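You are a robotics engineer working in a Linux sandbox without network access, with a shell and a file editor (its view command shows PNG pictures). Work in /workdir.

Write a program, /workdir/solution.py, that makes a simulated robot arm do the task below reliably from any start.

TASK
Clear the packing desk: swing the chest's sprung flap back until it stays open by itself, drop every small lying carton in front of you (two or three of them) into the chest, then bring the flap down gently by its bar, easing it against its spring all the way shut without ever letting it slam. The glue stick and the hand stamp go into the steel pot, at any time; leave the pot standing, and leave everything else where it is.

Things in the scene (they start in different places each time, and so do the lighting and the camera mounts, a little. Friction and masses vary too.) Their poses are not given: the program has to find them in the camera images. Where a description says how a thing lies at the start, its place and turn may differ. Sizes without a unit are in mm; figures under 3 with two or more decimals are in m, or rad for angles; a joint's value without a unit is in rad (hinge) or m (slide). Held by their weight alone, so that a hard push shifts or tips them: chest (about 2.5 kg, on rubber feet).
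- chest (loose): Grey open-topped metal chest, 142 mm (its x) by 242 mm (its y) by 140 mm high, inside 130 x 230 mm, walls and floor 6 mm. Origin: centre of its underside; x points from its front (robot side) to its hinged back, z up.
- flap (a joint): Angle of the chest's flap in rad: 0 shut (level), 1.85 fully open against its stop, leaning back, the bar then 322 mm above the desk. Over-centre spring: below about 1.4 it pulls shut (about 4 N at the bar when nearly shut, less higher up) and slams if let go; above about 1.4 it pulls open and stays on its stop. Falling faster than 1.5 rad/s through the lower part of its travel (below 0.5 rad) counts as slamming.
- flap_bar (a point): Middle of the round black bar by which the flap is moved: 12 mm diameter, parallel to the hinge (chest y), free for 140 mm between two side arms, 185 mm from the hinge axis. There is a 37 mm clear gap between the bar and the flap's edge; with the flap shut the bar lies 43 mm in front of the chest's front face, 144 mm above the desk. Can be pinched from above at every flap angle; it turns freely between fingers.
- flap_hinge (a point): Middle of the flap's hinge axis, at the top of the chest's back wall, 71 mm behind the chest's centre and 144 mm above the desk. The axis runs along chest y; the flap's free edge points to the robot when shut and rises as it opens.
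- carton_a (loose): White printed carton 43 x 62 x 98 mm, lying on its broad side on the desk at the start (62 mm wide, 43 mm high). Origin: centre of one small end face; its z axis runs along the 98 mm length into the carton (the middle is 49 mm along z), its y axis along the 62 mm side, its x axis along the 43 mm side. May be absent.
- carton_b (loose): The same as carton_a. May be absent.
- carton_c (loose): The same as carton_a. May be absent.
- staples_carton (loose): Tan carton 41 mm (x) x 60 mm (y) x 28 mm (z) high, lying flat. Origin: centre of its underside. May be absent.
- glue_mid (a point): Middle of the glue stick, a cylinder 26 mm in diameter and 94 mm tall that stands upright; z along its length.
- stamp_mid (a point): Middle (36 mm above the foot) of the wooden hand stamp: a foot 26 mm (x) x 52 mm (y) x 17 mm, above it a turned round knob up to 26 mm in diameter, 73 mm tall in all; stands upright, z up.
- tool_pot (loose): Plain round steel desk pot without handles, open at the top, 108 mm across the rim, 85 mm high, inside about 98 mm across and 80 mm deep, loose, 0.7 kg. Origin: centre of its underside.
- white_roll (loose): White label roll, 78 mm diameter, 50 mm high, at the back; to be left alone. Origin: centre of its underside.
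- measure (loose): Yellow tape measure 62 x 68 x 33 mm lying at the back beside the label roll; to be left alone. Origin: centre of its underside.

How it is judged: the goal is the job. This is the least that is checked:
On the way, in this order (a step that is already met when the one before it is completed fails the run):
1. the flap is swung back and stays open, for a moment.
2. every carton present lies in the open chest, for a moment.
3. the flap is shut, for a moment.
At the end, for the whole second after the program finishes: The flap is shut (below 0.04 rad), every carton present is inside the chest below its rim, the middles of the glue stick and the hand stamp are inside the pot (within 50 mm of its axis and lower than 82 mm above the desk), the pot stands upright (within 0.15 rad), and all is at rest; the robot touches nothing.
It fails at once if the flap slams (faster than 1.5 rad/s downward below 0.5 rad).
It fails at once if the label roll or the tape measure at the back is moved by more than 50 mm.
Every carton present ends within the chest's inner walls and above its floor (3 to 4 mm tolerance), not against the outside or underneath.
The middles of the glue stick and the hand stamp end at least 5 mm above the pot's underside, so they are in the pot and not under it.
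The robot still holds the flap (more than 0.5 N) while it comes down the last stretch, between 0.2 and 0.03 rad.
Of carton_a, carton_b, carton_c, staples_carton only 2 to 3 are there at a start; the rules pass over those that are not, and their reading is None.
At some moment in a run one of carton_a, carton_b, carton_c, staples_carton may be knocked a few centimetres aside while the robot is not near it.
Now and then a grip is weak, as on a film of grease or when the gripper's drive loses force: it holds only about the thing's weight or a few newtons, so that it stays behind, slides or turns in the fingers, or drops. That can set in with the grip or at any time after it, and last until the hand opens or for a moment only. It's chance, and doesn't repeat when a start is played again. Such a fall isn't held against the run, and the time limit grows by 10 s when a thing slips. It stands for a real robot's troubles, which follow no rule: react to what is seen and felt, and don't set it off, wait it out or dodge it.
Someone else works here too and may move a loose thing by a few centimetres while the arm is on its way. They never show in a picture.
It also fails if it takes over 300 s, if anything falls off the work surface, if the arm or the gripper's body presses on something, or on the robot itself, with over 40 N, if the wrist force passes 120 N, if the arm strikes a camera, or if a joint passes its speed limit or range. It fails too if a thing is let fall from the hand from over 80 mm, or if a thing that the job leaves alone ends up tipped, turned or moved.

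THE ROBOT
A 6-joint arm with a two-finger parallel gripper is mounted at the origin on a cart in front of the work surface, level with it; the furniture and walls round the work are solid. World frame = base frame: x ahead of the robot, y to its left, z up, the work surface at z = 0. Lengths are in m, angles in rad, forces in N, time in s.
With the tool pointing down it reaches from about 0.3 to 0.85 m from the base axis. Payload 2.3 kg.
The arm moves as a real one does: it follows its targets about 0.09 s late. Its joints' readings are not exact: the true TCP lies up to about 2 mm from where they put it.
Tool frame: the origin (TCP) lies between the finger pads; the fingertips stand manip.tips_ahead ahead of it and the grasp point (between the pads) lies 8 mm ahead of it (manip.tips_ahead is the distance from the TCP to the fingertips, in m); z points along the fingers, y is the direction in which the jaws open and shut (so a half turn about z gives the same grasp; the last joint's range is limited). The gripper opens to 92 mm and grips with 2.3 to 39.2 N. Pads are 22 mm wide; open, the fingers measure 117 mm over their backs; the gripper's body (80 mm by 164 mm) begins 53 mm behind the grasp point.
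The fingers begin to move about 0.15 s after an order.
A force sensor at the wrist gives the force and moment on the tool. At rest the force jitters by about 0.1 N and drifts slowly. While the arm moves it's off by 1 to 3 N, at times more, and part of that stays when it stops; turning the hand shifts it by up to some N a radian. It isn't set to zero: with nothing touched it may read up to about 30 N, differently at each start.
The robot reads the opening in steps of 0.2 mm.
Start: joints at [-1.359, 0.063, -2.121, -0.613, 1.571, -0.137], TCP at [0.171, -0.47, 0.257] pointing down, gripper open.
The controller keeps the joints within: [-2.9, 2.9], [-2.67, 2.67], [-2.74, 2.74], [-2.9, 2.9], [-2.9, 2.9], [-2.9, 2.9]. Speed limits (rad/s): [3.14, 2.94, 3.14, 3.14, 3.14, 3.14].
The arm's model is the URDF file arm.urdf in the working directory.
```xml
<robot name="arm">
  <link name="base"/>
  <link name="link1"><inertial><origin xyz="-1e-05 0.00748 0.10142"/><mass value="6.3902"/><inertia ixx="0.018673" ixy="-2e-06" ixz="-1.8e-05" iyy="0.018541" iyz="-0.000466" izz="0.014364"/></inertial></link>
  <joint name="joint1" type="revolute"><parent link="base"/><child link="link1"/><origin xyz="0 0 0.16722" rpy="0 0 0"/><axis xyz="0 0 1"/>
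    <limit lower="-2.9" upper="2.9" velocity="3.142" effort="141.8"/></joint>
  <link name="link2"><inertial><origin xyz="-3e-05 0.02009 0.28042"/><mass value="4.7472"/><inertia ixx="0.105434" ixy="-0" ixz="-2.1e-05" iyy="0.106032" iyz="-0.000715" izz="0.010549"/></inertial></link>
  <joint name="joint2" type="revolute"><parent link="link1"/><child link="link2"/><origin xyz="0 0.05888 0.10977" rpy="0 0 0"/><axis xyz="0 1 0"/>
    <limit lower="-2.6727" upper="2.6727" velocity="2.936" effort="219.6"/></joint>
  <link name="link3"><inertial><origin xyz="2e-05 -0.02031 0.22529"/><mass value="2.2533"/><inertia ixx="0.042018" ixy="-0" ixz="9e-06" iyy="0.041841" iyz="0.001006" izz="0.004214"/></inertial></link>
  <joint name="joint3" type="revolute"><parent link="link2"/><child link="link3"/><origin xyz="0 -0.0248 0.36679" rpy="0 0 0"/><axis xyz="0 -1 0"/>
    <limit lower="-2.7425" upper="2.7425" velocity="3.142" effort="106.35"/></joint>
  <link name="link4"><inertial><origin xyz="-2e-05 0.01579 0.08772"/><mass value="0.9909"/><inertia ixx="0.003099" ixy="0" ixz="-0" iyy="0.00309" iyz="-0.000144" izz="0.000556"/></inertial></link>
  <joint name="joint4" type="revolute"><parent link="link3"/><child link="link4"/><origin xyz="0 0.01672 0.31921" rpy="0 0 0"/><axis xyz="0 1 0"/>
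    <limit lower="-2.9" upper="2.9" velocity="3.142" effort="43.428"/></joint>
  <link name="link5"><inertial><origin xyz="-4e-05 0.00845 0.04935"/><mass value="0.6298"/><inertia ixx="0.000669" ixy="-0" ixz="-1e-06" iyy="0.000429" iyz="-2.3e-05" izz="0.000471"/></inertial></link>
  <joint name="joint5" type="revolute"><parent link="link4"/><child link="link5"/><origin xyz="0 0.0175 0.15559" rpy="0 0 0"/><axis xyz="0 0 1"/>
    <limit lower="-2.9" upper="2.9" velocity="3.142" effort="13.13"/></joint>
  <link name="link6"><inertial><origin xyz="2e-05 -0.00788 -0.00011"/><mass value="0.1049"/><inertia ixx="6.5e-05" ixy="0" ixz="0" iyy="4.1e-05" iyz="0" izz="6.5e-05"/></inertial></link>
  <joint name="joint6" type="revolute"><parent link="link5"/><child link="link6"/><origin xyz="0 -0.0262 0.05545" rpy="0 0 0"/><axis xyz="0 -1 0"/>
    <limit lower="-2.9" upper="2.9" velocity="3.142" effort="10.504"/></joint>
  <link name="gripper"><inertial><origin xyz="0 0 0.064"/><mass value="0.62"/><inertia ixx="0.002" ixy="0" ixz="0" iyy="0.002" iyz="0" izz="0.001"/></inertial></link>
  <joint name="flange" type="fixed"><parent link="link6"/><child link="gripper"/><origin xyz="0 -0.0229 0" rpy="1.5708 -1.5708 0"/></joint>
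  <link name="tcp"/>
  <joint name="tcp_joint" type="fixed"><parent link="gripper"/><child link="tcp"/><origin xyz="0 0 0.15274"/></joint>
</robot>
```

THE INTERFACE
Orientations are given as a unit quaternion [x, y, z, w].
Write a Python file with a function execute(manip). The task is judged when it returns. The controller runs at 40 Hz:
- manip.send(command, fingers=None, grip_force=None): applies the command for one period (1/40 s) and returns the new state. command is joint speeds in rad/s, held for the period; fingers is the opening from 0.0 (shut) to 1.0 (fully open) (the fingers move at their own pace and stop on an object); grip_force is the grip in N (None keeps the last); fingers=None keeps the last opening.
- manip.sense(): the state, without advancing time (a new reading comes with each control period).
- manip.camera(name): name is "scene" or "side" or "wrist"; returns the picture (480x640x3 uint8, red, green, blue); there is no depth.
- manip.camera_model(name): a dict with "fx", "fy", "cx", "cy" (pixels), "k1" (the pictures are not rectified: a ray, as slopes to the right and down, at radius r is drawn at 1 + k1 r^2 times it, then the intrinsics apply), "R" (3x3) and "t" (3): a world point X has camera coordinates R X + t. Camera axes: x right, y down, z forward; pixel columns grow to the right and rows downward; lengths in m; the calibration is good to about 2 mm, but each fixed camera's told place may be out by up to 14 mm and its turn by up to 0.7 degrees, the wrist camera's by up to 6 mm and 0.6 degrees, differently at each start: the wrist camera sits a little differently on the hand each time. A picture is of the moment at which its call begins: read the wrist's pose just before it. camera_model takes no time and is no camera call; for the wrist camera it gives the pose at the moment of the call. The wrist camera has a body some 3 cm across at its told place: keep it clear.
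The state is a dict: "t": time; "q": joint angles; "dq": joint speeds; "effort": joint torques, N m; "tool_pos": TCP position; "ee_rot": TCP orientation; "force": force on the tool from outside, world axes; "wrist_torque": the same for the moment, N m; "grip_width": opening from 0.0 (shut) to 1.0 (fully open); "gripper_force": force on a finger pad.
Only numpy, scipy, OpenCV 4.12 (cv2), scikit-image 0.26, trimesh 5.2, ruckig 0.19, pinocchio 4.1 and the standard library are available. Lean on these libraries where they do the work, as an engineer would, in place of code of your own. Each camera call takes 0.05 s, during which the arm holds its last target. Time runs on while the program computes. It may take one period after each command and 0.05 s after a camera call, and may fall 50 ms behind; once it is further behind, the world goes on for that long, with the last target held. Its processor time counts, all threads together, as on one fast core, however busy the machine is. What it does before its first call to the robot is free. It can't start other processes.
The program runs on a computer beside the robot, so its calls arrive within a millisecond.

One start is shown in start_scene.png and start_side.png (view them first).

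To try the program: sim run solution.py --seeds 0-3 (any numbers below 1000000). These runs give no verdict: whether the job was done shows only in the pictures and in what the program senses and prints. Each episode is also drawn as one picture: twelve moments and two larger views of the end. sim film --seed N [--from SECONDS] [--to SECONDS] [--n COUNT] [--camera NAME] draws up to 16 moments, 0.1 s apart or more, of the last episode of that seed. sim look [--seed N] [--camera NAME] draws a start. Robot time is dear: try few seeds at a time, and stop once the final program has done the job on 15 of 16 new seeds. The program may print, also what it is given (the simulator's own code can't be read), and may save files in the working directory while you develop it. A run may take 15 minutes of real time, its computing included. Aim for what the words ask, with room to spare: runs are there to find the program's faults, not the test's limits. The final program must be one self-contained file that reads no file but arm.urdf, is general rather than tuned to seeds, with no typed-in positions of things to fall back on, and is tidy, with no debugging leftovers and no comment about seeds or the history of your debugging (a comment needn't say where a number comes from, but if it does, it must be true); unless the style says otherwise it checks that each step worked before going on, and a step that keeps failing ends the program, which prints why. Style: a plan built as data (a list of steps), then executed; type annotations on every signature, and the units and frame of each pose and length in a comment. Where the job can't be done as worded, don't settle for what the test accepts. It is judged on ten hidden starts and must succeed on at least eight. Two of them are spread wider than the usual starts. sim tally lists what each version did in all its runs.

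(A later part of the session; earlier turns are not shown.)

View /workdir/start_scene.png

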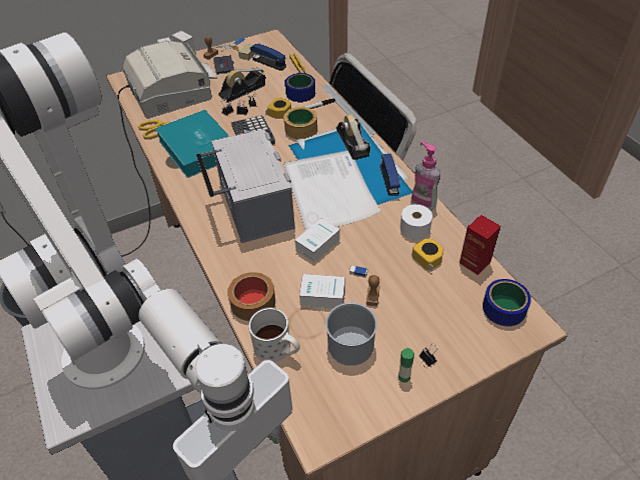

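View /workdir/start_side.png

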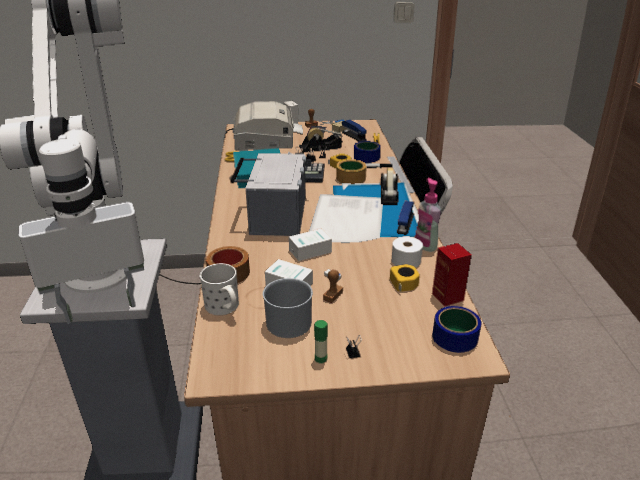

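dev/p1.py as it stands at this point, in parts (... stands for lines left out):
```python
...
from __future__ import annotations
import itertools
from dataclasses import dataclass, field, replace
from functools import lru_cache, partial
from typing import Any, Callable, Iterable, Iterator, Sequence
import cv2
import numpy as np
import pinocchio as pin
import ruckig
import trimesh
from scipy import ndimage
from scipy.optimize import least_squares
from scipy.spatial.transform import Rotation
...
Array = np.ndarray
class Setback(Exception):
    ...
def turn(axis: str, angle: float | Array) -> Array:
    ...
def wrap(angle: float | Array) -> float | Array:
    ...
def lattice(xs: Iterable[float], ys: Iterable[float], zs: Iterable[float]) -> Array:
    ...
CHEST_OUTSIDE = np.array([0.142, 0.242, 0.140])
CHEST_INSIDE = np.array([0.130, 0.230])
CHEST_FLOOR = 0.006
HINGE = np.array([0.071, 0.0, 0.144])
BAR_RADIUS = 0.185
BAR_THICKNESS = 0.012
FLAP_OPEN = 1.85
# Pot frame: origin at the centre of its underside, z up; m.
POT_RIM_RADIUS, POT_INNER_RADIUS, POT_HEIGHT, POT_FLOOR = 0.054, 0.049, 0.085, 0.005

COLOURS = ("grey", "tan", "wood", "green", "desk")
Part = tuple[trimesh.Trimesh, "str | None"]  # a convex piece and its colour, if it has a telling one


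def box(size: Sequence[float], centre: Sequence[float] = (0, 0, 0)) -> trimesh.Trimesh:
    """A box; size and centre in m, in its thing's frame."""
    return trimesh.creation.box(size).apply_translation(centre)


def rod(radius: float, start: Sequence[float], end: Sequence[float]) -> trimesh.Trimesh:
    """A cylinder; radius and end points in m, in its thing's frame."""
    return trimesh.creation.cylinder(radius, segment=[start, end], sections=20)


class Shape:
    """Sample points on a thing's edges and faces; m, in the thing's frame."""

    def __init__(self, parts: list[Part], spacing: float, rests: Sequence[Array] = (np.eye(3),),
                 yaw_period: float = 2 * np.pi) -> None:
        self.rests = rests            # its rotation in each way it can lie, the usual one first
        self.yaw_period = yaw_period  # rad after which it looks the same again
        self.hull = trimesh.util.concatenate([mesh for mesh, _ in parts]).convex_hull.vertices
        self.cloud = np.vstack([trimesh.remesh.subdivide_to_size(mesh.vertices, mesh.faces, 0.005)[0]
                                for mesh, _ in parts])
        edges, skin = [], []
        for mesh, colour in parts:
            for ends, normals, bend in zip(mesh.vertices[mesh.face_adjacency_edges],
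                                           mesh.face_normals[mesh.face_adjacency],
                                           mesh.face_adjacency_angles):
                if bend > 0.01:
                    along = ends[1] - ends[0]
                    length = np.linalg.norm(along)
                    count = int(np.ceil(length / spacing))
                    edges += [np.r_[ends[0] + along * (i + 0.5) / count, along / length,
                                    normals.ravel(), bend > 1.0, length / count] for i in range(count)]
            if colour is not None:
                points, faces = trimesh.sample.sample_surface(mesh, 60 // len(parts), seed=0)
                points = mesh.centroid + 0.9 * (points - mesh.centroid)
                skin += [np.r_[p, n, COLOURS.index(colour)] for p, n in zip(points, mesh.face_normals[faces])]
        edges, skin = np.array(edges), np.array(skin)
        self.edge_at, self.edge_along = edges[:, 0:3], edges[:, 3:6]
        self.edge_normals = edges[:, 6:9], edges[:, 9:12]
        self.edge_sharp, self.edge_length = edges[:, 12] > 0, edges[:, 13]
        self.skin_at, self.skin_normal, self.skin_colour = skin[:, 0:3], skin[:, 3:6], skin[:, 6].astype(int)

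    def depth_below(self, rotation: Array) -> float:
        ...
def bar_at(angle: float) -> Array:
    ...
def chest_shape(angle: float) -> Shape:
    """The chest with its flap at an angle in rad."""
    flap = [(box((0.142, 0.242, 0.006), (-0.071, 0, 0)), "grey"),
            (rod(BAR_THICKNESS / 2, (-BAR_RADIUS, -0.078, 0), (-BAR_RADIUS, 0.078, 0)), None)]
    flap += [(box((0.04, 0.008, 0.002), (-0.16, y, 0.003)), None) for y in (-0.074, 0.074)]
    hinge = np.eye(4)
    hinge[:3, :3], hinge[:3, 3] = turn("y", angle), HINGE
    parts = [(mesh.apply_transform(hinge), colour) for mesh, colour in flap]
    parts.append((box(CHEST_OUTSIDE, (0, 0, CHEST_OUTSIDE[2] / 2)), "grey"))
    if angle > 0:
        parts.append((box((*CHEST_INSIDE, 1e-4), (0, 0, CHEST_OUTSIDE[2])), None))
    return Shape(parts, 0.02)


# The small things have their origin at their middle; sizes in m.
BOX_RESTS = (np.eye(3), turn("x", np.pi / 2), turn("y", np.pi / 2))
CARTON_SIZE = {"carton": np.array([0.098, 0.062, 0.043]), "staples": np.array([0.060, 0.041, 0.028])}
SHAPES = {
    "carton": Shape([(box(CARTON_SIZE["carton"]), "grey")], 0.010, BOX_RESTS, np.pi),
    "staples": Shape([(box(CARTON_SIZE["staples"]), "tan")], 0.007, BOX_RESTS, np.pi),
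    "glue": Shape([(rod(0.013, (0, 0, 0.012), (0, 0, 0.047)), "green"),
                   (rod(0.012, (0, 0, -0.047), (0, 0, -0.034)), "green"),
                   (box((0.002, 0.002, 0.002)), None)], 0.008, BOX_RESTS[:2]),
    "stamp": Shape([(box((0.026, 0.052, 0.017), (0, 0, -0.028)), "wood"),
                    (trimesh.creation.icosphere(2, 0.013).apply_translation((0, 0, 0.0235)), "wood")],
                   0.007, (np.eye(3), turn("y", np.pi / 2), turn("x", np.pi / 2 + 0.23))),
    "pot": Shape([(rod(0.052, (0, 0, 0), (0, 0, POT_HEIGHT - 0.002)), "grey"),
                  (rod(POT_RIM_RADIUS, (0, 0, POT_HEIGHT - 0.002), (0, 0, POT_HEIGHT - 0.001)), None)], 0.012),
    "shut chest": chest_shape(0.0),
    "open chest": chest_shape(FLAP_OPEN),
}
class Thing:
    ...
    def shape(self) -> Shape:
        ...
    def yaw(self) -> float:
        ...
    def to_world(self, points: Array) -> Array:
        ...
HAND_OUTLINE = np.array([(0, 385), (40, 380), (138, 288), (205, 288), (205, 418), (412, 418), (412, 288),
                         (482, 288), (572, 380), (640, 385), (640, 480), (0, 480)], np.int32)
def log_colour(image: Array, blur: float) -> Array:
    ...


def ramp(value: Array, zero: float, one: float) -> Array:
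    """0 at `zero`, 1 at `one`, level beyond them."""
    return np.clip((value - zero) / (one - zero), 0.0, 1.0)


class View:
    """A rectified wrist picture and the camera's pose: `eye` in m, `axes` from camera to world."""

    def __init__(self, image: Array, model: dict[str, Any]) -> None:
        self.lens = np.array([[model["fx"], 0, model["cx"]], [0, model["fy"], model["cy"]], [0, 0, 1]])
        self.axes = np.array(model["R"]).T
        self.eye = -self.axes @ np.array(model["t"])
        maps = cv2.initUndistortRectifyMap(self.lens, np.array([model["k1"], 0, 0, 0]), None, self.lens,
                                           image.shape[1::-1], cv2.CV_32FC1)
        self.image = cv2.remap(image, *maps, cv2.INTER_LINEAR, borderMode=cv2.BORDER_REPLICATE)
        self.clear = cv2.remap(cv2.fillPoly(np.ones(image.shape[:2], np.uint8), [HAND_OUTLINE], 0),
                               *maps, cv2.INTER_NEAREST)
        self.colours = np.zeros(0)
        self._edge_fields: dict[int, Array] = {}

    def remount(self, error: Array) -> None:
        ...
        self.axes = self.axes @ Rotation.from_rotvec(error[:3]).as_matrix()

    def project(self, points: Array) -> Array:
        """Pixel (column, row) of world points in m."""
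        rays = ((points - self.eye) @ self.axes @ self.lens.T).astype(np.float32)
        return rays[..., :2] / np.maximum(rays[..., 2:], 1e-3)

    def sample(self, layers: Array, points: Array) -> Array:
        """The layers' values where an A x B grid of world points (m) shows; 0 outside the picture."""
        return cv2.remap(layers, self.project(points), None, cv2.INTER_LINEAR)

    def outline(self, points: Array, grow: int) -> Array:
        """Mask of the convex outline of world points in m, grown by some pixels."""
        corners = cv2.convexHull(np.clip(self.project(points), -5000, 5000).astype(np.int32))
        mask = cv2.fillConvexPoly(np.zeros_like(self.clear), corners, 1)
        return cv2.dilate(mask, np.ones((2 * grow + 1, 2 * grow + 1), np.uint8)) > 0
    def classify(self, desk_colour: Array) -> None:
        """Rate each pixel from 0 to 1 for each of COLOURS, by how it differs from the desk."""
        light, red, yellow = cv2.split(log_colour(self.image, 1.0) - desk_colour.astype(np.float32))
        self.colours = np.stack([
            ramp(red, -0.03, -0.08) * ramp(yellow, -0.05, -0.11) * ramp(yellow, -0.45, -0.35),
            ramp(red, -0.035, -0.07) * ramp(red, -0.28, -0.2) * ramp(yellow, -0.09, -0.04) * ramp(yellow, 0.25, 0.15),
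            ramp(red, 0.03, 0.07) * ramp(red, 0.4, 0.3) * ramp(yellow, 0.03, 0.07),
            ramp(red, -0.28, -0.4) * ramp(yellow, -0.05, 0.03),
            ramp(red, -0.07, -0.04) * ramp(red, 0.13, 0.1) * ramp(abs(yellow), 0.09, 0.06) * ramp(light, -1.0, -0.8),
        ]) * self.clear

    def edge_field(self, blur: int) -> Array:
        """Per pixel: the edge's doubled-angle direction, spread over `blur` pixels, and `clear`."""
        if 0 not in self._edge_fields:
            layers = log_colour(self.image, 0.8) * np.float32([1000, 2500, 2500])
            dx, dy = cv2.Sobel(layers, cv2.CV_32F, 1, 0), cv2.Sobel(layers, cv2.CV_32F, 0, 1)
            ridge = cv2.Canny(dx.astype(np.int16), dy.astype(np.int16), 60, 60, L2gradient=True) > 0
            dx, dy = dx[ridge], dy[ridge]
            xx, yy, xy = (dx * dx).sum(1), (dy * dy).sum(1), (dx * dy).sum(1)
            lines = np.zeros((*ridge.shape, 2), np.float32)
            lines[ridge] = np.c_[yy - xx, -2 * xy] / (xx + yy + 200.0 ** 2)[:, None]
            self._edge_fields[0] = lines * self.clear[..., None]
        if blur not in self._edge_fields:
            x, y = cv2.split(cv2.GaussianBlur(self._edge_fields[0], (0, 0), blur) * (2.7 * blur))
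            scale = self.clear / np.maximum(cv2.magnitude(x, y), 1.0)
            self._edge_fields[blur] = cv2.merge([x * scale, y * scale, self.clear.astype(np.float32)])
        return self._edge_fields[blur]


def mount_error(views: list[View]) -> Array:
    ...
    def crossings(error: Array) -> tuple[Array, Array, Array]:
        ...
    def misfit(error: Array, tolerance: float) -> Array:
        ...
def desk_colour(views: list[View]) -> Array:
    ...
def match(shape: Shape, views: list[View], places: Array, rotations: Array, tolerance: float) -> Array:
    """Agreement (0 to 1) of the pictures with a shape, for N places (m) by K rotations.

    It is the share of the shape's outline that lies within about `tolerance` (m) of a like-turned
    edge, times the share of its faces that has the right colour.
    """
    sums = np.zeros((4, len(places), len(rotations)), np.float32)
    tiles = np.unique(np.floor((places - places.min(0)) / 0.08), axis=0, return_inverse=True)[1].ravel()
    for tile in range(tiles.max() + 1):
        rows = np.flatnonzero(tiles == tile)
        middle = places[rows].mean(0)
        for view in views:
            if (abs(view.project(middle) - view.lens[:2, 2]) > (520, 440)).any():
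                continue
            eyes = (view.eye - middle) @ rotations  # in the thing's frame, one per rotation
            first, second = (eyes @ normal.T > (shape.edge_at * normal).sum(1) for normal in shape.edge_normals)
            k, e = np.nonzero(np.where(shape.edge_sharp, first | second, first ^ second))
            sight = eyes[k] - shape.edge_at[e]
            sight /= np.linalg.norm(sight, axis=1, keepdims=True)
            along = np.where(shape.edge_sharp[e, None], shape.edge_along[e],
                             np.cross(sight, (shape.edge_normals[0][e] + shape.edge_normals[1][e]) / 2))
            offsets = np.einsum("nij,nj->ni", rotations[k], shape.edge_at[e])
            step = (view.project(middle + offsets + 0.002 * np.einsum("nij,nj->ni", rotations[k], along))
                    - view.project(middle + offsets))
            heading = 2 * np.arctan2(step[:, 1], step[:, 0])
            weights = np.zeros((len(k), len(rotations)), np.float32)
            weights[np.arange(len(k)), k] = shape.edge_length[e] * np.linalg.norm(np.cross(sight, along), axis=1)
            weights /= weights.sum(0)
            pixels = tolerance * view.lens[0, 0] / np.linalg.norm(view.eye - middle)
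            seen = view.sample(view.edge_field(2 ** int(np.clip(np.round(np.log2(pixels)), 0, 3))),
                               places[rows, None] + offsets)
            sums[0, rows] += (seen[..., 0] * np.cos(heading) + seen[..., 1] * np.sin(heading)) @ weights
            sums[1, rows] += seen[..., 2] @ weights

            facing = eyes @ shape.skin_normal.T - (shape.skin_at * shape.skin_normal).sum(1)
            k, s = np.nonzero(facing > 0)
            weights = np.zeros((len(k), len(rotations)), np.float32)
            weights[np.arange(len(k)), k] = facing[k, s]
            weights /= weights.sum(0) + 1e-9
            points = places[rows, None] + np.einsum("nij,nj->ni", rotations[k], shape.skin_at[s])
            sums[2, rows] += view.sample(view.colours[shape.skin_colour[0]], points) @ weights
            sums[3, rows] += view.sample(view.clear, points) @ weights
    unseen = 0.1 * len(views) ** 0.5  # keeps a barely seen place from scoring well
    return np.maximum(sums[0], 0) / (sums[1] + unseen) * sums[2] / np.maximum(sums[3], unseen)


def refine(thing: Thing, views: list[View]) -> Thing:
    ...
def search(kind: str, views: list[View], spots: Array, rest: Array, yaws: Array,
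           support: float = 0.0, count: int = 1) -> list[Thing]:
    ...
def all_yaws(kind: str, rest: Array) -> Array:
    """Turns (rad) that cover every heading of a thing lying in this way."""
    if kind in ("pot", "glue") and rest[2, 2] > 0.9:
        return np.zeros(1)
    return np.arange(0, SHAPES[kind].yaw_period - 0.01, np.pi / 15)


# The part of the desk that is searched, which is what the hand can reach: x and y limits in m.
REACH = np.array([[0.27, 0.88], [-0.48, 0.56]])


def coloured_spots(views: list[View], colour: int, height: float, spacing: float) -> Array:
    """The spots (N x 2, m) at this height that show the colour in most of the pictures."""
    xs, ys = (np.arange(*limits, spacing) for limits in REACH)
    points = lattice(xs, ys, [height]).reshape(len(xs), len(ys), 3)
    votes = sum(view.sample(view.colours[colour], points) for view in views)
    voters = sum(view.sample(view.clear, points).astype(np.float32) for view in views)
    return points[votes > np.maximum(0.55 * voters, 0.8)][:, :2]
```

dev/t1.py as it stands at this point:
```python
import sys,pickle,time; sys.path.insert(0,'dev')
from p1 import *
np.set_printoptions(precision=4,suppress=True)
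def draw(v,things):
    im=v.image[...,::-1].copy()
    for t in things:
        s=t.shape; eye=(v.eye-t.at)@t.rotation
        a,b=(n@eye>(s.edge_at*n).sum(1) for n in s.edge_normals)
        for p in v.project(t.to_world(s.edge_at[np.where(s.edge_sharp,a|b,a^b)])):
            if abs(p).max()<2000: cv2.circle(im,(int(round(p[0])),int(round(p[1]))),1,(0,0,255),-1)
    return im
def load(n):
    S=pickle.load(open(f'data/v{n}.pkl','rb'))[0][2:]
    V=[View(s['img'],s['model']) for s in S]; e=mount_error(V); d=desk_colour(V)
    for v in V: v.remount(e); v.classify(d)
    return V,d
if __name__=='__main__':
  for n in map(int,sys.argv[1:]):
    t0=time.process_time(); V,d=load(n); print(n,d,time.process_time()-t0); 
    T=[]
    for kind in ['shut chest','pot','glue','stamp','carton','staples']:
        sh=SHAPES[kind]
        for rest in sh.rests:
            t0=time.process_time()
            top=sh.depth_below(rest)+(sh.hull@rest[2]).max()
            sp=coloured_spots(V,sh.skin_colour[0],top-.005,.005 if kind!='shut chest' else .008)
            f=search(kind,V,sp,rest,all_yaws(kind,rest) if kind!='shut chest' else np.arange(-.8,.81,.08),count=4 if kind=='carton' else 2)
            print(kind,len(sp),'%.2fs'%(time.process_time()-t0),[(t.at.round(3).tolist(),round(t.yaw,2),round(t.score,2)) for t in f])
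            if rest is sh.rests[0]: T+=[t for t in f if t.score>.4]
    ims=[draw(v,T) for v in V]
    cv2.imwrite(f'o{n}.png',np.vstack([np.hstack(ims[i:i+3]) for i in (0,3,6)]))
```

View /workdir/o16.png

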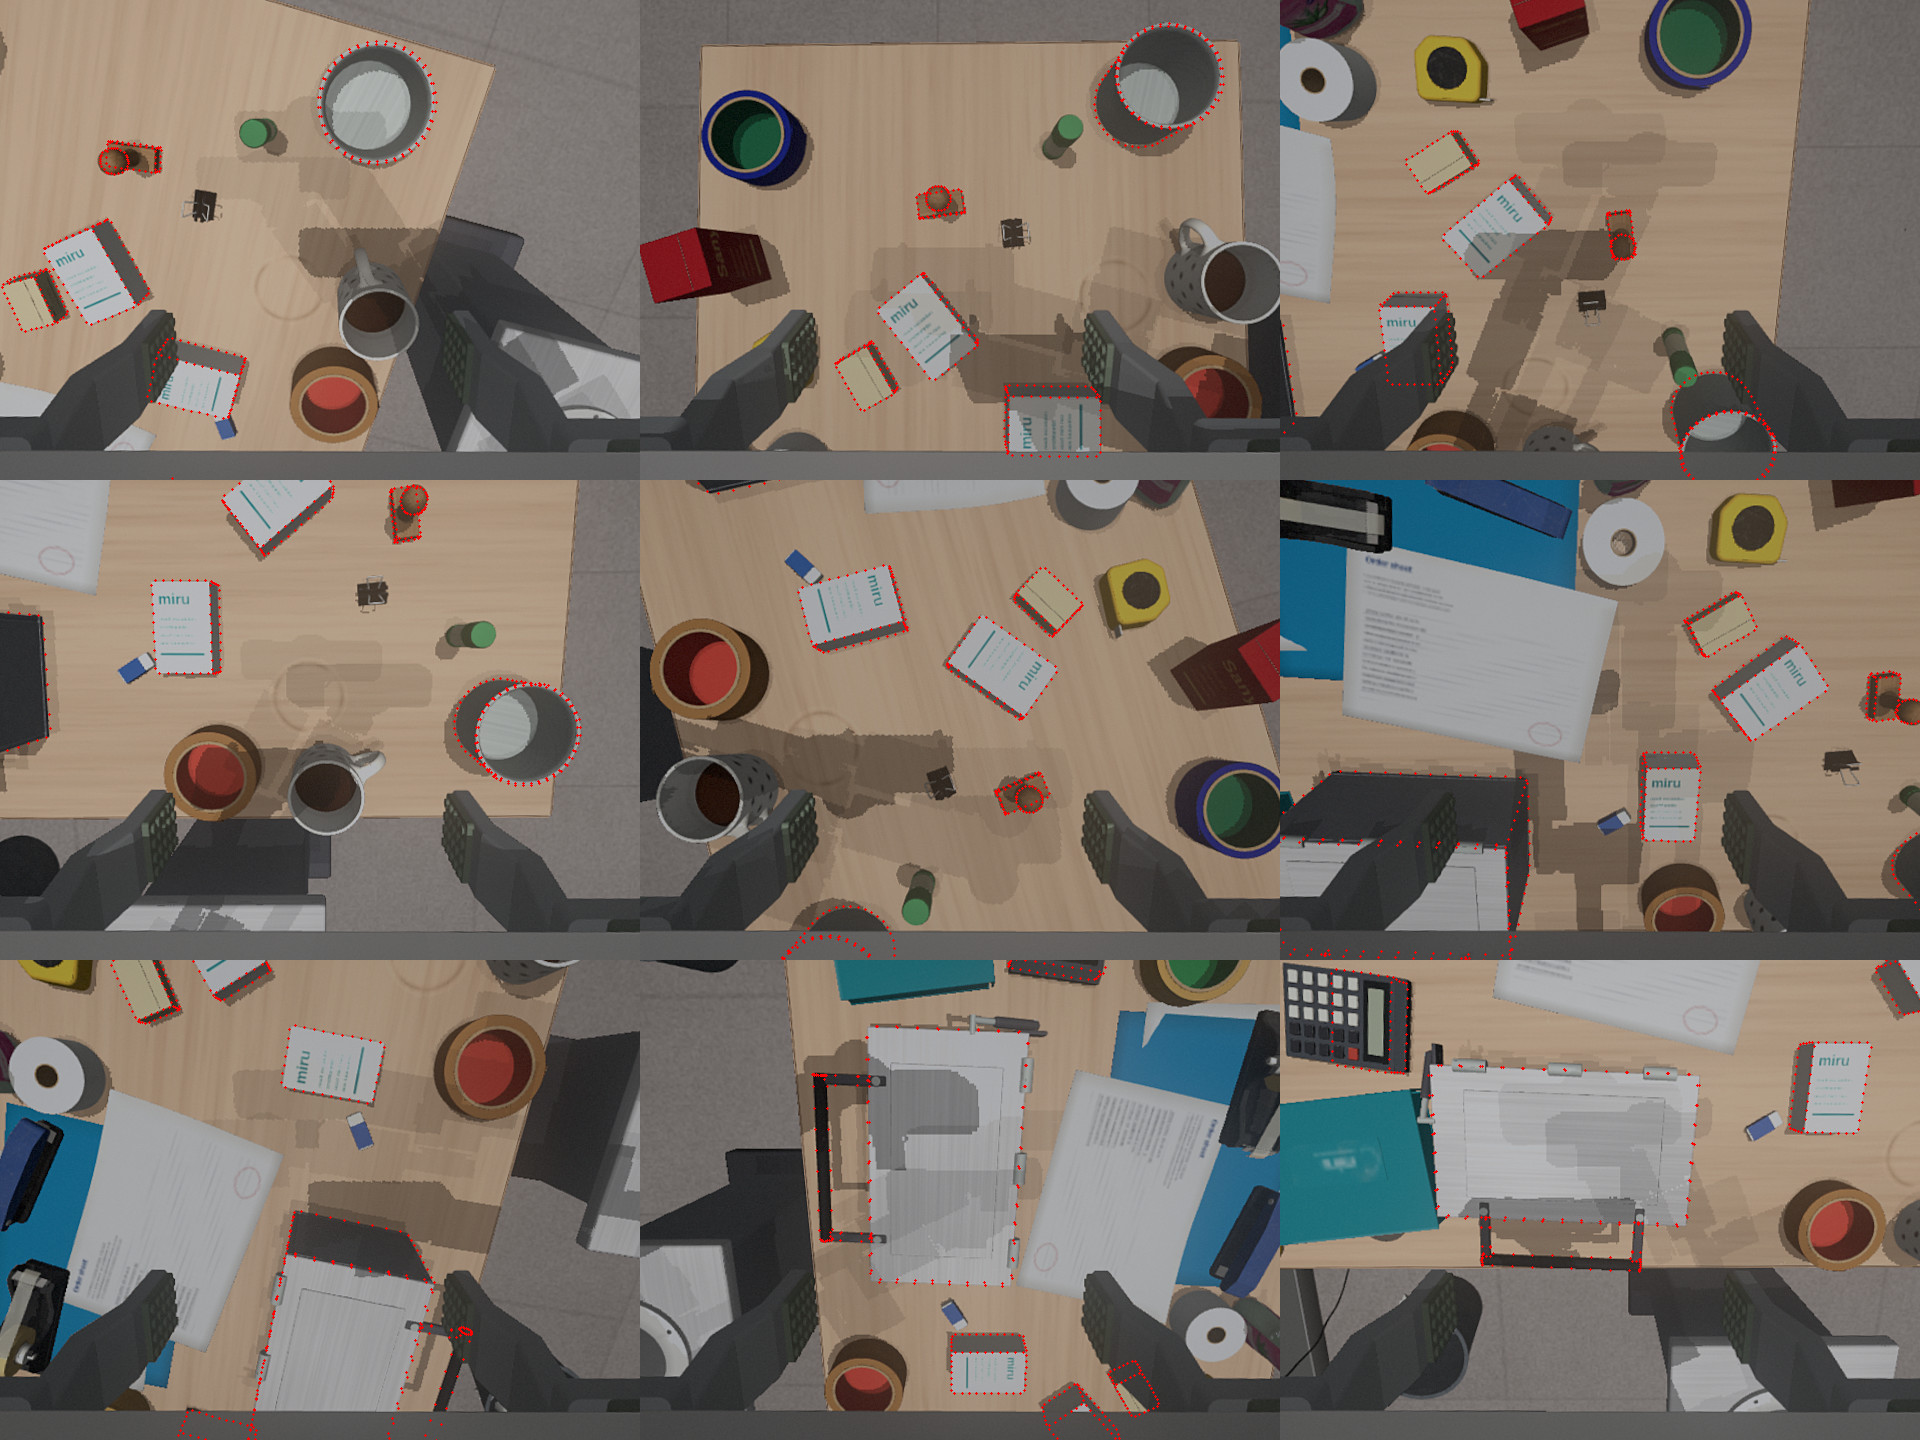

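```bash
cd /workdir; python3 - <<'E'
s=open('dev/p1.py').read()
s=s.replace('''    def sample(self, layers: Array, points: Array) -> Array:
        """The layers' values where an A x B grid of world points (m) shows; 0 outside the picture."""
        return cv2.remap(layers, self.project(points), None, cv2.INTER_LINEAR)
''','''    def pixels(self, places: Array, offsets: Array) -> tuple[Array, Array]:
        """Columns and rows (each N x M) of N world places plus each of M offsets, all in m."""
        to_image = self.lens @ self.axes.T
        u, v, w = map(np.add.outer, np.float32(to_image @ (places - self.eye).T), np.float32(to_image @ offsets.T))
        np.maximum(w, 1e-3, out=w)
        return u / w, v / w
''')
s=s.replace('''            seen = view.sample(view.edge_field(2 ** int(np.clip(np.round(np.log2(pixels)), 0, 3))),
                               places[rows, None] + offsets)
            sums[0, rows] += (seen[..., 0] * np.cos(heading) + seen[..., 1] * np.sin(heading)) @ weights
            sums[1, rows] += seen[..., 2] @ weights
''','''            seen = read(view.edge_field(2 ** int(np.clip(np.round(np.log2(blur)), 0, 3))),
                        view.pixels(places[rows], offsets))
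            sums[0, rows] += (seen[..., 0] * np.cos(heading) + seen[..., 1] * np.sin(heading)) @ weights
            sums[1, rows] += np.ascontiguousarray(seen[..., 2]) @ weights
''').replace("pixels = tolerance *","blur = tolerance *")
s=s.replace('''            points = places[rows, None] + np.einsum("nij,nj->ni", rotations[k], shape.skin_at[s])
            sums[2, rows] += view.sample(view.colours[shape.skin_colour[0]], points) @ weights
            sums[3, rows] += view.sample(view.clear, points) @ weights
''','''            pixels = view.pixels(places[rows], np.einsum("nij,nj->ni", rotations[k], shape.skin_at[s]))
            sums[2, rows] += read(view.colours[shape.colour], pixels) @ weights
            sums[3, rows] += read(view.clear, pixels) @ weights
''')
s=s.replace('''class View:''','''def read(layers: Array, pixels: tuple[Array, Array]) -> Array:
    """The layers' values at (columns, rows); 0 outside the picture."""
    return cv2.remap(layers, *pixels, cv2.INTER_LINEAR)


class View:''')
i=s.index('def coloured_spots')
s=s[:i]+'''def colour_map(views: list[View], colour: str, height: float) -> Array:
    """Which cells of the grid show a colour in most pictures, were they at this height in m."""
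    votes, voters = np.zeros((2, len(GRID_X), len(GRID_Y)), np.float32)
    for view in views:
        pixels = view.pixels(lattice(GRID_X, [0], [height]), lattice([0], GRID_Y, [0]))
        votes += read(view.colours[colour], pixels)
        voters += read(view.clear, pixels)
    return votes > np.maximum(0.5 * voters, 0.8)


def locate(kind: str, views: list[View], rest: Array, allowed: Array, count: int = 1) -> list[Thing]:
    """The best fits of a thing lying on the desk in one way, over the allowed cells of the grid."""
    shape = SHAPES[kind]
    extent = np.ptp(shape.hull @ rest.T, axis=0)
    cells = colour_map(views, "white" if kind == "carton" else shape.colour, extent[2] - 0.005)
    if kind in ("glue", "stamp"):  # their middle need not have the colour
        cells = ndimage.distance_transform_edt(~cells) * CELL <= 0.4 * (extent[:2].max() - 0.02)
    else:
        cells = ndimage.distance_transform_edt(ndimage.binary_closing(cells, iterations=3)) * CELL > 0.22 * extent[:2].min()
    stride = 4 if "chest" in kind else 3
    spots = GRID[::stride, ::stride][(cells & allowed)[::stride, ::stride]]
    yaws = np.arange(-0.8, 0.81, 0.08) if "chest" in kind else all_yaws(kind, rest)
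    return search(kind, views, spots, rest, yaws, count=count)
'''
s=s.replace('''REACH = np.array([[0.27, 0.88], [-0.48, 0.56]])''','''CELL = 0.002
GRID_X, GRID_Y = np.arange(0.2, 0.96, CELL), np.arange(-0.52, 0.6, CELL)
GRID = lattice(GRID_X, GRID_Y, [0])[:, :2].reshape(len(GRID_X), len(GRID_Y), 2)''').replace("# The part of the desk that is searched, which is what the hand can reach: x and y limits in m.","# A grid over all that the hand can reach; m.")
s=s.replace('''COLOURS = ("grey", "tan", "wood", "green", "desk")
Part = tuple[trimesh.Trimesh, "str | None"]  # a convex piece and its colour, if it has a telling one
''','')
s=s.replace('''    """Sample points on a thing's edges and faces; m, in the thing's frame."""

    def __init__(self, parts: list[Part], spacing: float, rests: Sequence[Array] = (np.eye(3),),
                 yaw_period: float = 2 * np.pi) -> None:
''','''    """Sample points on a thing's edges and faces; m, in the thing's frame.

    It is made of convex pieces: `coloured` ones, which have the colour, and `others`.
    """

    def __init__(self, colour: str, coloured: list[trimesh.Trimesh], others: list[trimesh.Trimesh],
                 spacing: float, rests: Sequence[Array] = (np.eye(3),), yaw_period: float = 2 * np.pi) -> None:
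        parts = coloured + others
        self.colour = colour
''')
s=s.replace("concatenate([mesh for mesh, _ in parts])","concatenate(parts)").replace("for mesh, _ in parts])","for mesh in parts])").replace("for mesh, colour in parts:","for mesh in parts:")
s=s.replace('''            if colour is not None:
                points, faces = trimesh.sample.sample_surface(mesh, 60 // len(parts), seed=0)
                points = mesh.centroid + 0.9 * (points - mesh.centroid)
                skin += [np.r_[p, n, COLOURS.index(colour)] for p, n in zip(points, mesh.face_normals[faces])]
        edges, skin = np.array(edges), np.array(skin)
''','''        for mesh in coloured:
            points, faces = trimesh.sample.sample_surface(mesh, 60 // len(coloured), seed=0)
            skin.append(np.c_[mesh.centroid + 0.9 * (points - mesh.centroid), mesh.face_normals[faces]])
        edges, skin = np.array(edges), np.vstack(skin)
''').replace("self.skin_at, self.skin_normal, self.skin_colour = skin[:, 0:3], skin[:, 3:6], skin[:, 6].astype(int)","self.skin_at, self.skin_normal = skin[:, :3], skin[:, 3:]")
a=s.index('    flap = [(box((0.142'); b=s.index('# The small things')
s=s[:a]+'''    flap = [box((0.142, 0.242, 0.006), (-0.071, 0, 0)),
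            rod(BAR_THICKNESS / 2, (-BAR_RADIUS, -0.078, 0), (-BAR_RADIUS, 0.078, 0)),
            box((0.04, 0.008, 0.002), (-0.16, -0.074, 0.003)), box((0.04, 0.008, 0.002), (-0.16, 0.074, 0.003))]
    hinge = np.eye(4)
    hinge[:3, :3], hinge[:3, 3] = turn("y", angle), HINGE
    plate, *others = (mesh.apply_transform(hinge) for mesh in flap)
    if angle > 0:
        others.append(box((*CHEST_INSIDE, 1e-4), (0, 0, CHEST_OUTSIDE[2])))
    return Shape("grey", [plate, box(CHEST_OUTSIDE, (0, 0, CHEST_OUTSIDE[2] / 2))], others, 0.02)


'''+s[b:]
a=s.index('    "carton": Shape('); b=s.index('    "shut chest"')
s=s[:a]+'''    "carton": Shape("grey", [box(CARTON_SIZE["carton"])], [], 0.010, BOX_RESTS, np.pi),
    "staples": Shape("tan", [box(CARTON_SIZE["staples"])], [], 0.007, BOX_RESTS, np.pi),
    "glue": Shape("green", [rod(0.013, (0, 0, 0.012), (0, 0, 0.047))],
                  [rod(0.012, (0, 0, -0.047), (0, 0, -0.034))], 0.008, BOX_RESTS[:2]),
    "stamp": Shape("wood", [box((0.026, 0.052, 0.017), (0, 0, -0.028)),
                            trimesh.creation.icosphere(2, 0.013).apply_translation((0, 0, 0.0235))], [],
                   0.007, (np.eye(3), turn("y", np.pi / 2), turn("x", np.pi / 2 + 0.23))),
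    "pot": Shape("grey", [rod(0.052, (0, 0, 0), (0, 0, POT_HEIGHT - 0.002))],
                 [rod(POT_RIM_RADIUS, (0, 0, POT_HEIGHT - 0.002), (0, 0, POT_HEIGHT - 0.001))], 0.012),
'''+s[b:]
a=s.index('        self.colours = np.stack(['); b=s.index('    def edge_field')
s=s[:a]+'''        grey = ramp(red, -0.03, -0.08) * ramp(yellow, -0.05, -0.11) * ramp(yellow, -0.45, -0.35)
        ratings = {
            "grey": grey,
            "white": grey * ramp(light, -0.8, -0.6),
            "tan": ramp(red, -0.03, -0.06) * ramp(red, -0.26, -0.2) * ramp(yellow, -0.09, -0.04) * ramp(yellow, 0.2, 0.12),
            "wood": ramp(red, 0.02, 0.06) * ramp(red, 0.4, 0.3) * ramp(yellow, 0.02, 0.06),
            "green": ramp(red, -0.2, -0.3) * ramp(yellow, -0.09, -0.03),
            "desk": ramp(red, -0.07, -0.04) * ramp(red, 0.13, 0.1) * ramp(abs(yellow), 0.09, 0.06) * ramp(light, -1.0, -0.8),
        }
        self.colours = {name: rating * self.clear for name, rating in ratings.items()}

'''+s[b:]
s=s.replace("self.colours = np.zeros(0)","self.colours: dict[str, Array] = {}").replace("for each of COLOURS, by","for each telling colour, by")
open('dev/p1.py','w').write(s)
s=open('dev/t1.py').read()
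a=s.index("            top=");b=s.index("            print(kind")
s=s[:a]+"            sp=[]; f=locate(kind,V,rest,np.ones(GRID.shape[:2],bool),4 if kind=='carton' else 2)\n"+s[b:]
s=s.replace("    ims=[draw","""    for t in T:
        o=[]
        for v in V:
            if v.colours and t.kind:
                sh=t.shape; m=((v.eye-t.to_world(sh.skin_at))*(sh.skin_normal@t.rotation.T)).sum(1)>0
                px=v.pixels(t.at[None],sh.skin_at[m]@t.rotation.T); ok=read(v.clear,px)[0]>0
                o.append(read(log_colour(v.image,1.)-d.astype('f4'),px)[0][ok])
        print('   col',t.kind,np.percentile(np.vstack(o),[10,50,90],axis=0).T.round(2).tolist())
    ims=[draw""").replace("t.score>.4]","t.score>.4 or t is f[0]]")
open('dev/t1.py','w').write(s)
E
OMP_NUM_THREADS=1 python3 dev/t1.py 8 9 11 12 16 18 | cut -c1-190
```

```text
8 [5.049  0.14   0.1857] 1.1331680089999998
shut chest 0 1.88s [([0.502, 0.272, 0.0], 0.09, 0.66), ([0.499, 0.302, 0.0], 0.09, 0.35)]
pot 0 0.38s [([0.419, -0.298, 0.0], 0.02, 0.85), ([0.58, 0.544, 0.0], -0.04, 0.25)]
glue 0 0.08s [([0.589, -0.399, 0.047], -0.13, 0.76), ([0.688, 0.472, 0.047], -0.02, 0.16)]
glue 0 0.65s [([0.714, 0.492, 0.013], 1.69, 0.23), ([0.752, 0.487, 0.013], -1.64, 0.22)]
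stamp 0 0.51s [([0.631, -0.191, 0.037], -2.7, 0.73), ([0.682, 0.484, 0.037], 0.46, 0.18)]
stamp 0 0.84s [([0.741, 0.486, 0.013], 1.6, 0.24), ([0.703, 0.497, 0.013], 0.49, 0.21)]
stamp 0 0.93s [([0.733, 0.493, 0.021], -2.22, 0.22), ([0.691, 0.493, 0.021], -0.27, 0.19)]
carton 0 1.57s [([0.476, -0.09, 0.022], 1.26, 0.86), ([0.634, 0.039, 0.022], 1.51, 0.8), ([0.637, 0.079, 0.022], 1.51, 0.43), ([0.437, -0.299, 0.022], 1.57, 0.27)]
carton 0 1.75s [([0.58, 0.562, 0.031], 2.99, 0.41), ([0.929, -0.09, 0.031], 1.61, 0.37), ([0.485, -0.093, 0.031], 1.29, 0.34), ([0.581, 0.531, 0.031], -0.14, 0.28)]
carton 0 1.67s [([0.467, 0.568, 0.049], 0.08, 0.46), ([0.468, -0.116, 0.049], 1.29, 0.39), ([0.633, 0.013, 0.049], 1.51, 0.32), ([0.484, -0.065, 0.049], 1.27, 0.3)]
staples 0 0.06s [([0.587, -0.083, 0.014], 0.81, 0.68)]
staples 0 0.08s [([0.591, -0.088, 0.021], 0.81, 0.51), ([0.581, 0.498, 0.021], 2.98, 0.14)]
staples 0 0.06s [([0.594, -0.087, 0.03], 2.35, 0.31)]
   col shut chest [[-1.08, 0.18, 0.25], [-0.16, -0.16, -0.14], [-0.23, -0.22, -0.15]]
   col pot [[-0.91, -0.67, 0.08], [-0.14, -0.12, -0.12], [-0.21, -0.2, -0.19]]
   col glue [[-1.39, -1.17, -0.45], [-0.78, -0.75, -0.61], [0.2, 0.25, 0.26]]
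   col stamp [[-1.09, -0.72, -0.38], [0.13, 0.17, 0.2], [0.14, 0.17, 0.21]]
   col carton [[-0.54, 0.18, 0.27], [-0.18, -0.16, -0.1], [-0.23, -0.19, -0.13]]
   col carton [[-0.62, 0.16, 0.22], [-0.17, -0.16, -0.1], [-0.23, -0.21, -0.12]]
   col carton [[-0.12, 0.18, 0.22], [-0.18, -0.16, -0.13], [-0.23, -0.22, -0.16]]
   col staples [[-0.81, 0.03, 0.13], [-0.13, -0.1, -0.03], [0.01, 0.02, 0.05]]
9 [4.9604 0.1392 0.1589] 1.0301476590000007
shut chest 0 1.69s [([0.513, 0.158, 0.0], 0.09, 0.69), ([0.55, 0.161, 0.0], 0.09, 0.29)]
pot 0 0.37s [([0.459, -0.306, 0.0], 0.02, 0.86), ([0.427, 0.514, 0.0], 0.08, 0.22)]
glue 0 0.08s [([0.636, -0.194, 0.047], 0.07, 0.65), ([0.694, 0.466, 0.047], -0.13, 0.18)]
glue 0 0.53s [([0.691, 0.506, 0.013], 0.93, 0.35), ([0.832, -0.304, 0.013], -0.4, 0.23)]
stamp 0 0.46s [([0.593, -0.338, 0.037], -1.44, 0.67), ([0.685, 0.482, 0.037], 0.6, 0.18)]
stamp 0 0.70s [([0.705, 0.493, 0.013], 0.67, 0.25), ([0.742, 0.485, 0.013], 1.57, 0.19)]
stamp 0 0.74s [([0.734, 0.492, 0.021], -2.43, 0.21), ([0.682, 0.504, 0.021], -0.18, 0.16)]
carton 0 1.68s [([0.687, -0.122, 0.022], 2.26, 0.88), ([0.48, -0.112, 0.022], 0.34, 0.85), ([0.579, 0.565, 0.022], 2.99, 0.52), ([0.448, 0.496, 0.022], 0.11, 0.38)]
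carton 0 1.85s [([0.58, 0.561, 0.031], -0.12, 0.45), ([0.449, 0.488, 0.031], 0.06, 0.41), ([0.483, -0.121, 0.031], 0.34, 0.4), ([0.575, 0.531, 0.031], -0.15, 0.35)]
carton 0 1.78s [([0.505, -0.103, 0.049], 0.33, 0.33), ([0.562, 0.528, 0.049], 1.45, 0.3), ([0.467, 0.568, 0.049], 0.12, 0.3), ([0.248, 0.112, 0.049], 2.9, 0.28)]
staples 0 0.07s [([0.571, -0.023, 0.014], 2.65, 0.52)]
staples 0 0.09s [([0.567, -0.03, 0.021], 2.65, 0.36), ([0.567, 0.5, 0.021], 3.01, 0.19)]
staples 0 0.06s [([0.577, -0.032, 0.03], 1.1, 0.17)]
   col shut chest [[-0.69, 0.18, 0.28], [-0.15, -0.13, -0.13], [-0.17, -0.16, -0.15]]
   col pot [[-0.75, -0.4, 0.1], [-0.16, -0.14, -0.11], [-0.16, -0.15, -0.13]]
   col glue [[-0.93, -0.64, -0.38], [-0.53, -0.35, -0.2], [0.07, 0.16, 0.21]]
   col stamp [[-0.77, -0.53, -0.31], [0.07, 0.1, 0.13], [0.08, 0.12, 0.15]]
   col carton [[-0.36, 0.2, 0.24], [-0.16, -0.14, -0.11], [-0.17, -0.16, -0.11]]
   col carton [[-0.51, 0.16, 0.32], [-0.14, -0.14, -0.11], [-0.17, -0.16, -0.12]]
   col carton [[-0.8, -0.59, 0.2], [-0.13, -0.12, -0.02], [-0.16, -0.13, -0.11]]
   col staples [[-0.59, 0.05, 0.21], [-0.13, -0.07, -0.04], [-0.16, 0.02, 0.03]]
11 [4.9668 0.1518 0.1525] 0.8257399270000008
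shut chest 0 1.79s [([0.49, 0.289, 0.0], -0.14, 0.68), ([0.495, 0.316, 0.0], -0.14, 0.39)]
pot 0 0.39s [([0.385, -0.302, 0.0], -0.09, 0.86), ([0.573, 0.516, 0.0], -0.02, 0.21)]
glue 0 0.07s [([0.701, -0.152, 0.047], 0.13, 0.77), ([0.829, -0.292, 0.047], -0.02, 0.2)]
glue 0 0.60s [([0.723, 0.513, 0.013], 0.19, 0.33), ([0.819, -0.328, 0.013], 2.5, 0.27)]
stamp 0 0.48s [([0.62, -0.186, 0.037], -1.11, 0.7), ([0.676, 0.485, 0.037], 0.56, 0.17)]
stamp 0 0.82s [([0.701, 0.502, 0.013], 0.44, 0.21), ([0.711, 0.489, 0.013], 1.46, 0.18)]
stamp 0 0.80s [([0.634, -0.178, 0.021], 2.09, 0.16), ([0.735, 0.493, 0.021], -2.45, 0.14)]
carton 0 1.78s [([0.529, -0.261, 0.022], 0.73, 0.91), ([0.577, 0.023, 0.022], 1.74, 0.85), ([0.511, -0.276, 0.022], 0.72, 0.45), ([0.697, 0.291, 0.022], 1.33, 0.29)]
carton 0 1.98s [([0.581, 0.562, 0.031], 2.99, 0.38), ([0.467, 0.578, 0.031], 1.64, 0.38), ([0.57, 0.532, 0.031], -0.15, 0.36), ([0.929, -0.092, 0.031], 1.58, 0.35)]
carton 0 1.87s [([0.467, 0.57, 0.049], 0.08, 0.42), ([0.547, -0.245, 0.049], 0.72, 0.36), ([0.52, -0.269, 0.049], 0.73, 0.34), ([0.47, 0.541, 0.049], 0.12, 0.29)]
staples 0 0.07s [([0.664, -0.255, 0.014], -0.05, 0.76)]
staples 0 0.09s [([0.664, -0.249, 0.021], -0.05, 0.5), ([0.648, -0.264, 0.021], 1.5, 0.17)]
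staples 0 0.07s [([0.655, -0.25, 0.03], 1.49, 0.26)]
   col shut chest [[-0.42, 0.18, 0.24], [-0.16, -0.15, -0.15], [-0.16, -0.15, -0.15]]
   col pot [[-0.46, -0.16, 0.03], [-0.15, -0.15, -0.14], [-0.17, -0.17, -0.17]]
   col glue [[-1.21, -0.89, -0.5], [-0.81, -0.76, -0.6], [0.19, 0.24, 0.27]]
   col stamp [[-0.95, -0.53, -0.32], [0.1, 0.13, 0.16], [0.13, 0.18, 0.21]]
   col carton [[-0.08, 0.31, 0.38], [-0.14, -0.13, -0.13], [-0.14, -0.14, -0.13]]
   col carton [[-0.16, 0.28, 0.34], [-0.14, -0.13, -0.13], [-0.14, -0.14, -0.13]]
   col carton [[-0.29, 0.23, 0.37], [-0.19, -0.13, 0.0], [-0.14, -0.14, 0.0]]
   col staples [[-0.44, 0.03, 0.16], [-0.08, -0.08, -0.06], [0.01, 0.02, 0.04]]
12 [5.0455 0.1251 0.143 ] 0.8807437030000003
shut chest 0 1.92s [([0.5, 0.208, 0.0], -0.09, 0.66), ([0.503, 0.238, 0.0], -0.09, 0.29)]
pot 0 0.39s [([0.381, -0.375, 0.0], -0.05, 0.83), ([0.58, 0.545, 0.0], -0.03, 0.24)]
glue 0 0.07s [([0.581, -0.41, 0.047], -0.13, 0.77), ([0.694, 0.466, 0.047], -0.08, 0.14)]
glue 0 0.67s [([0.697, 0.503, 0.013], 0.89, 0.28), ([0.839, -0.334, 0.013], 2.82, 0.28)]
stamp 0 0.43s [([0.635, -0.265, 0.037], -0.02, 0.7), ([0.677, 0.483, 0.037], 0.6, 0.17)]
stamp 0 0.79s [([0.742, 0.485, 0.013], 1.57, 0.19), ([0.706, 0.49, 0.013], 0.92, 0.17)]
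stamp 0 0.62s [([0.733, 0.492, 0.021], -2.41, 0.21), ([0.67, 0.503, 0.021], 0.33, 0.18)]
carton 0 1.61s [([0.553, -0.111, 0.022], 1.35, 0.86), ([0.473, -0.021, 0.022], 0.58, 0.84), ([0.448, 0.496, 0.022], 0.11, 0.4), ([0.463, 0.516, 0.022], 1.69, 0.36)]
carton 0 1.85s [([0.58, 0.561, 0.031], 3.01, 0.42), ([0.577, 0.532, 0.031], -0.12, 0.33), ([0.466, 0.572, 0.031], 1.69, 0.32), ([0.449, 0.489, 0.031], 0.05, 0.31)]
carton 0 1.74s [([0.466, 0.573, 0.049], 0.06, 0.43), ([0.556, -0.096, 0.049], 1.35, 0.31), ([0.402, -0.354, 0.049], 1.24, 0.29), ([0.47, 0.535, 0.049], 0.14, 0.27)]
staples 0 0.08s [([0.643, 0.012, 0.014], 2.59, 0.81)]
staples 0 0.10s [([0.64, 0.008, 0.021], 2.56, 0.47), ([0.581, 0.498, 0.021], 3.03, 0.14)]
staples 0 0.09s [([0.648, 0.003, 0.03], 1.02, 0.25), ([0.632, 0.013, 0.03], 1.01, 0.16)]
   col shut chest [[-0.95, 0.21, 0.29], [-0.15, -0.13, -0.13], [-0.2, -0.15, -0.15]]
   col pot [[-0.82, -0.64, 0.15], [-0.17, -0.17, -0.16], [-0.15, -0.15, -0.14]]
   col glue [[-1.42, -1.2, -0.48], [-0.8, -0.77, -0.62], [0.21, 0.25, 0.27]]
   col stamp [[-1.13, -0.68, -0.4], [0.1, 0.13, 0.16], [0.13, 0.18, 0.22]]
   col carton [[-0.48, 0.19, 0.31], [-0.15, -0.13, -0.13], [-0.15, -0.15, -0.13]]
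   col carton [[-0.53, 0.21, 0.29], [-0.14, -0.13, -0.13], [-0.15, -0.15, -0.13]]
   col carton [[-1.34, -0.58, -0.51], [-1.3, -1.27, -1.23], [-0.22, -0.22, -0.21]]
   col staples [[-0.82, 0.03, 0.1], [-0.08, -0.08, -0.06], [0.02, 0.03, 0.04]]
16 [4.976  0.1388 0.1586] 0.8761302190000038
shut chest 0 1.60s [([0.448, 0.292, 0.0], -0.04, 0.66), ([0.45, 0.322, 0.0], -0.04, 0.34)]
pot 0 0.43s [([0.388, -0.365, 0.0], -0.07, 0.82), ([0.58, 0.542, 0.0], -0.07, 0.24)]
glue 0 0.07s [([0.49, -0.311, 0.047], -0.02, 0.56), ([0.719, 0.481, 0.047], 0.14, 0.21)]
glue 0 0.49s [([0.69, 0.507, 0.013], 0.93, 0.28), ([0.823, -0.33, 0.013], 2.48, 0.24)]
stamp 0 0.45s [([0.622, -0.246, 0.037], -1.44, 0.7), ([0.37, -0.014, 0.037], -3.0, 0.13)]
stamp 0 0.84s [([0.756, 0.49, 0.013], 1.53, 0.15), ([0.703, 0.497, 0.013], 0.49, 0.13)]
stamp 0 0.79s [([0.733, 0.491, 0.021], -2.44, 0.15), ([0.637, -0.244, 0.021], 1.69, 0.13)]
carton 0 1.71s [([0.635, -0.109, 0.022], 2.26, 0.91), ([0.499, -0.005, 0.022], -0.01, 0.86), ([0.648, -0.125, 0.022], 2.24, 0.43), ([0.463, 0.515, 0.022], 1.68, 0.35)]
carton 0 1.90s [([0.58, 0.561, 0.031], 3.01, 0.42), ([0.627, -0.116, 0.031], 2.24, 0.35), ([0.575, 0.525, 0.031], -0.14, 0.31), ([0.448, 0.481, 0.031], 0.12, 0.27)]
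carton 0 1.73s [([0.467, 0.571, 0.049], 0.08, 0.44), ([0.471, 0.535, 0.049], 0.08, 0.36), ([0.526, -0.005, 0.049], 0.04, 0.29), ([0.472, 0.35, 0.049], -0.03, 0.24)]
staples 0 0.07s [([0.705, -0.051, 0.014], 2.09, 0.81)]
staples 0 0.08s [([0.706, -0.05, 0.021], 2.12, 0.5)]
staples 0 0.07s [([0.705, -0.062, 0.03], 0.55, 0.29)]
   col shut chest [[-0.08, 0.14, 0.24], [-0.14, -0.13, -0.13], [-0.17, -0.17, -0.16]]
   col pot [[-0.76, -0.52, 0.03], [-0.16, -0.14, -0.1], [-0.14, -0.12, -0.09]]
   col glue [[-0.9, -0.71, -0.39], [-0.52, -0.29, -0.14], [0.09, 0.14, 0.2]]
   col stamp [[-0.88, -0.67, -0.38], [0.07, 0.1, 0.13], [0.07, 0.12, 0.16]]
   col carton [[-0.49, 0.17, 0.28], [-0.15, -0.14, -0.11], [-0.17, -0.16, -0.12]]
   col carton [[-0.43, 0.15, 0.27], [-0.18, -0.14, -0.1], [-0.17, -0.16, -0.11]]
   col carton [[-0.49, 0.13, 0.26], [-0.18, -0.14, -0.0], [-0.17, -0.14, 0.0]]
   col staples [[-0.76, -0.02, 0.09], [-0.09, -0.08, -0.05], [0.01, 0.03, 0.04]]
18 [4.9555 0.1486 0.1772] 0.8896025430000023
shut chest 0 1.53s [([0.466, 0.244, 0.0], -0.12, 0.64), ([0.485, 0.242, 0.0], -0.13, 0.34)]
pot 0 0.37s [([0.375, -0.304, 0.0], 0.07, 0.85), ([0.582, 0.542, 0.0], -0.09, 0.25)]
glue 0 0.08s [([0.501, -0.35, 0.047], -0.13, 0.74), ([0.805, -0.329, 0.047], 0.03, 0.14)]
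glue 0 0.63s [([0.698, 0.512, 0.013], 0.63, 0.27), ([0.754, 0.46, 0.013], -2.84, 0.25)]
stamp 0 0.49s [([0.696, -0.164, 0.037], 1.49, 0.71), ([0.686, 0.479, 0.037], 0.4, 0.14)]
stamp 0 0.90s [([0.709, 0.493, 0.013], 0.94, 0.2), ([0.75, 0.486, 0.013], 1.55, 0.19)]
stamp 0 0.77s [([0.732, 0.49, 0.021], -2.49, 0.16), ([0.725, -0.149, 0.021], -0.78, 0.13)]
carton 0 1.62s [([0.575, -0.141, 0.022], 2.66, 0.67), ([0.464, 0.517, 0.022], 1.68, 0.39), ([0.448, 0.496, 0.022], 0.12, 0.39), ([0.697, 0.291, 0.022], 1.33, 0.29)]
carton 0 1.85s [([0.581, 0.562, 0.031], 2.99, 0.39), ([0.582, 0.53, 0.031], -0.15, 0.32), ([0.726, 0.274, 0.031], 1.35, 0.27), ([0.388, 0.481, 0.031], 0.12, 0.25)]
carton 0 1.70s [([0.468, 0.567, 0.049], 0.08, 0.44), ([0.475, 0.499, 0.049], 0.06, 0.35), ([0.403, 0.568, 0.049], 0.23, 0.28), ([0.598, -0.153, 0.049], 2.65, 0.27)]
staples 0 0.06s [([0.434, -0.102, 0.014], 0.4, 0.71)]
staples 0 0.08s [([0.439, -0.109, 0.021], 0.42, 0.49), ([0.426, -0.114, 0.021], 0.42, 0.19)]
staples 0 0.07s [([0.447, -0.106, 0.03], 1.97, 0.3)]
   col shut chest [[-0.89, 0.14, 0.25], [-0.18, -0.15, -0.15], [-0.18, -0.17, -0.17]]
   col pot [[-0.74, -0.54, 0.09], [-0.17, -0.16, -0.16], [-0.19, -0.18, -0.18]]
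   col glue [[-1.14, -0.82, -0.4], [-0.78, -0.76, -0.6], [0.19, 0.24, 0.25]]
   col stamp [[-1.04, -0.83, -0.44], [0.11, 0.13, 0.15], [0.12, 0.16, 0.21]]
   col carton [[-0.31, 0.28, 0.38], [-0.16, -0.13, -0.0], [-0.14, -0.14, -0.0]]
   col staples [[-0.59, 0.03, 0.19], [-0.08, -0.08, -0.06], [0.01, 0.03, 0.04]]
```

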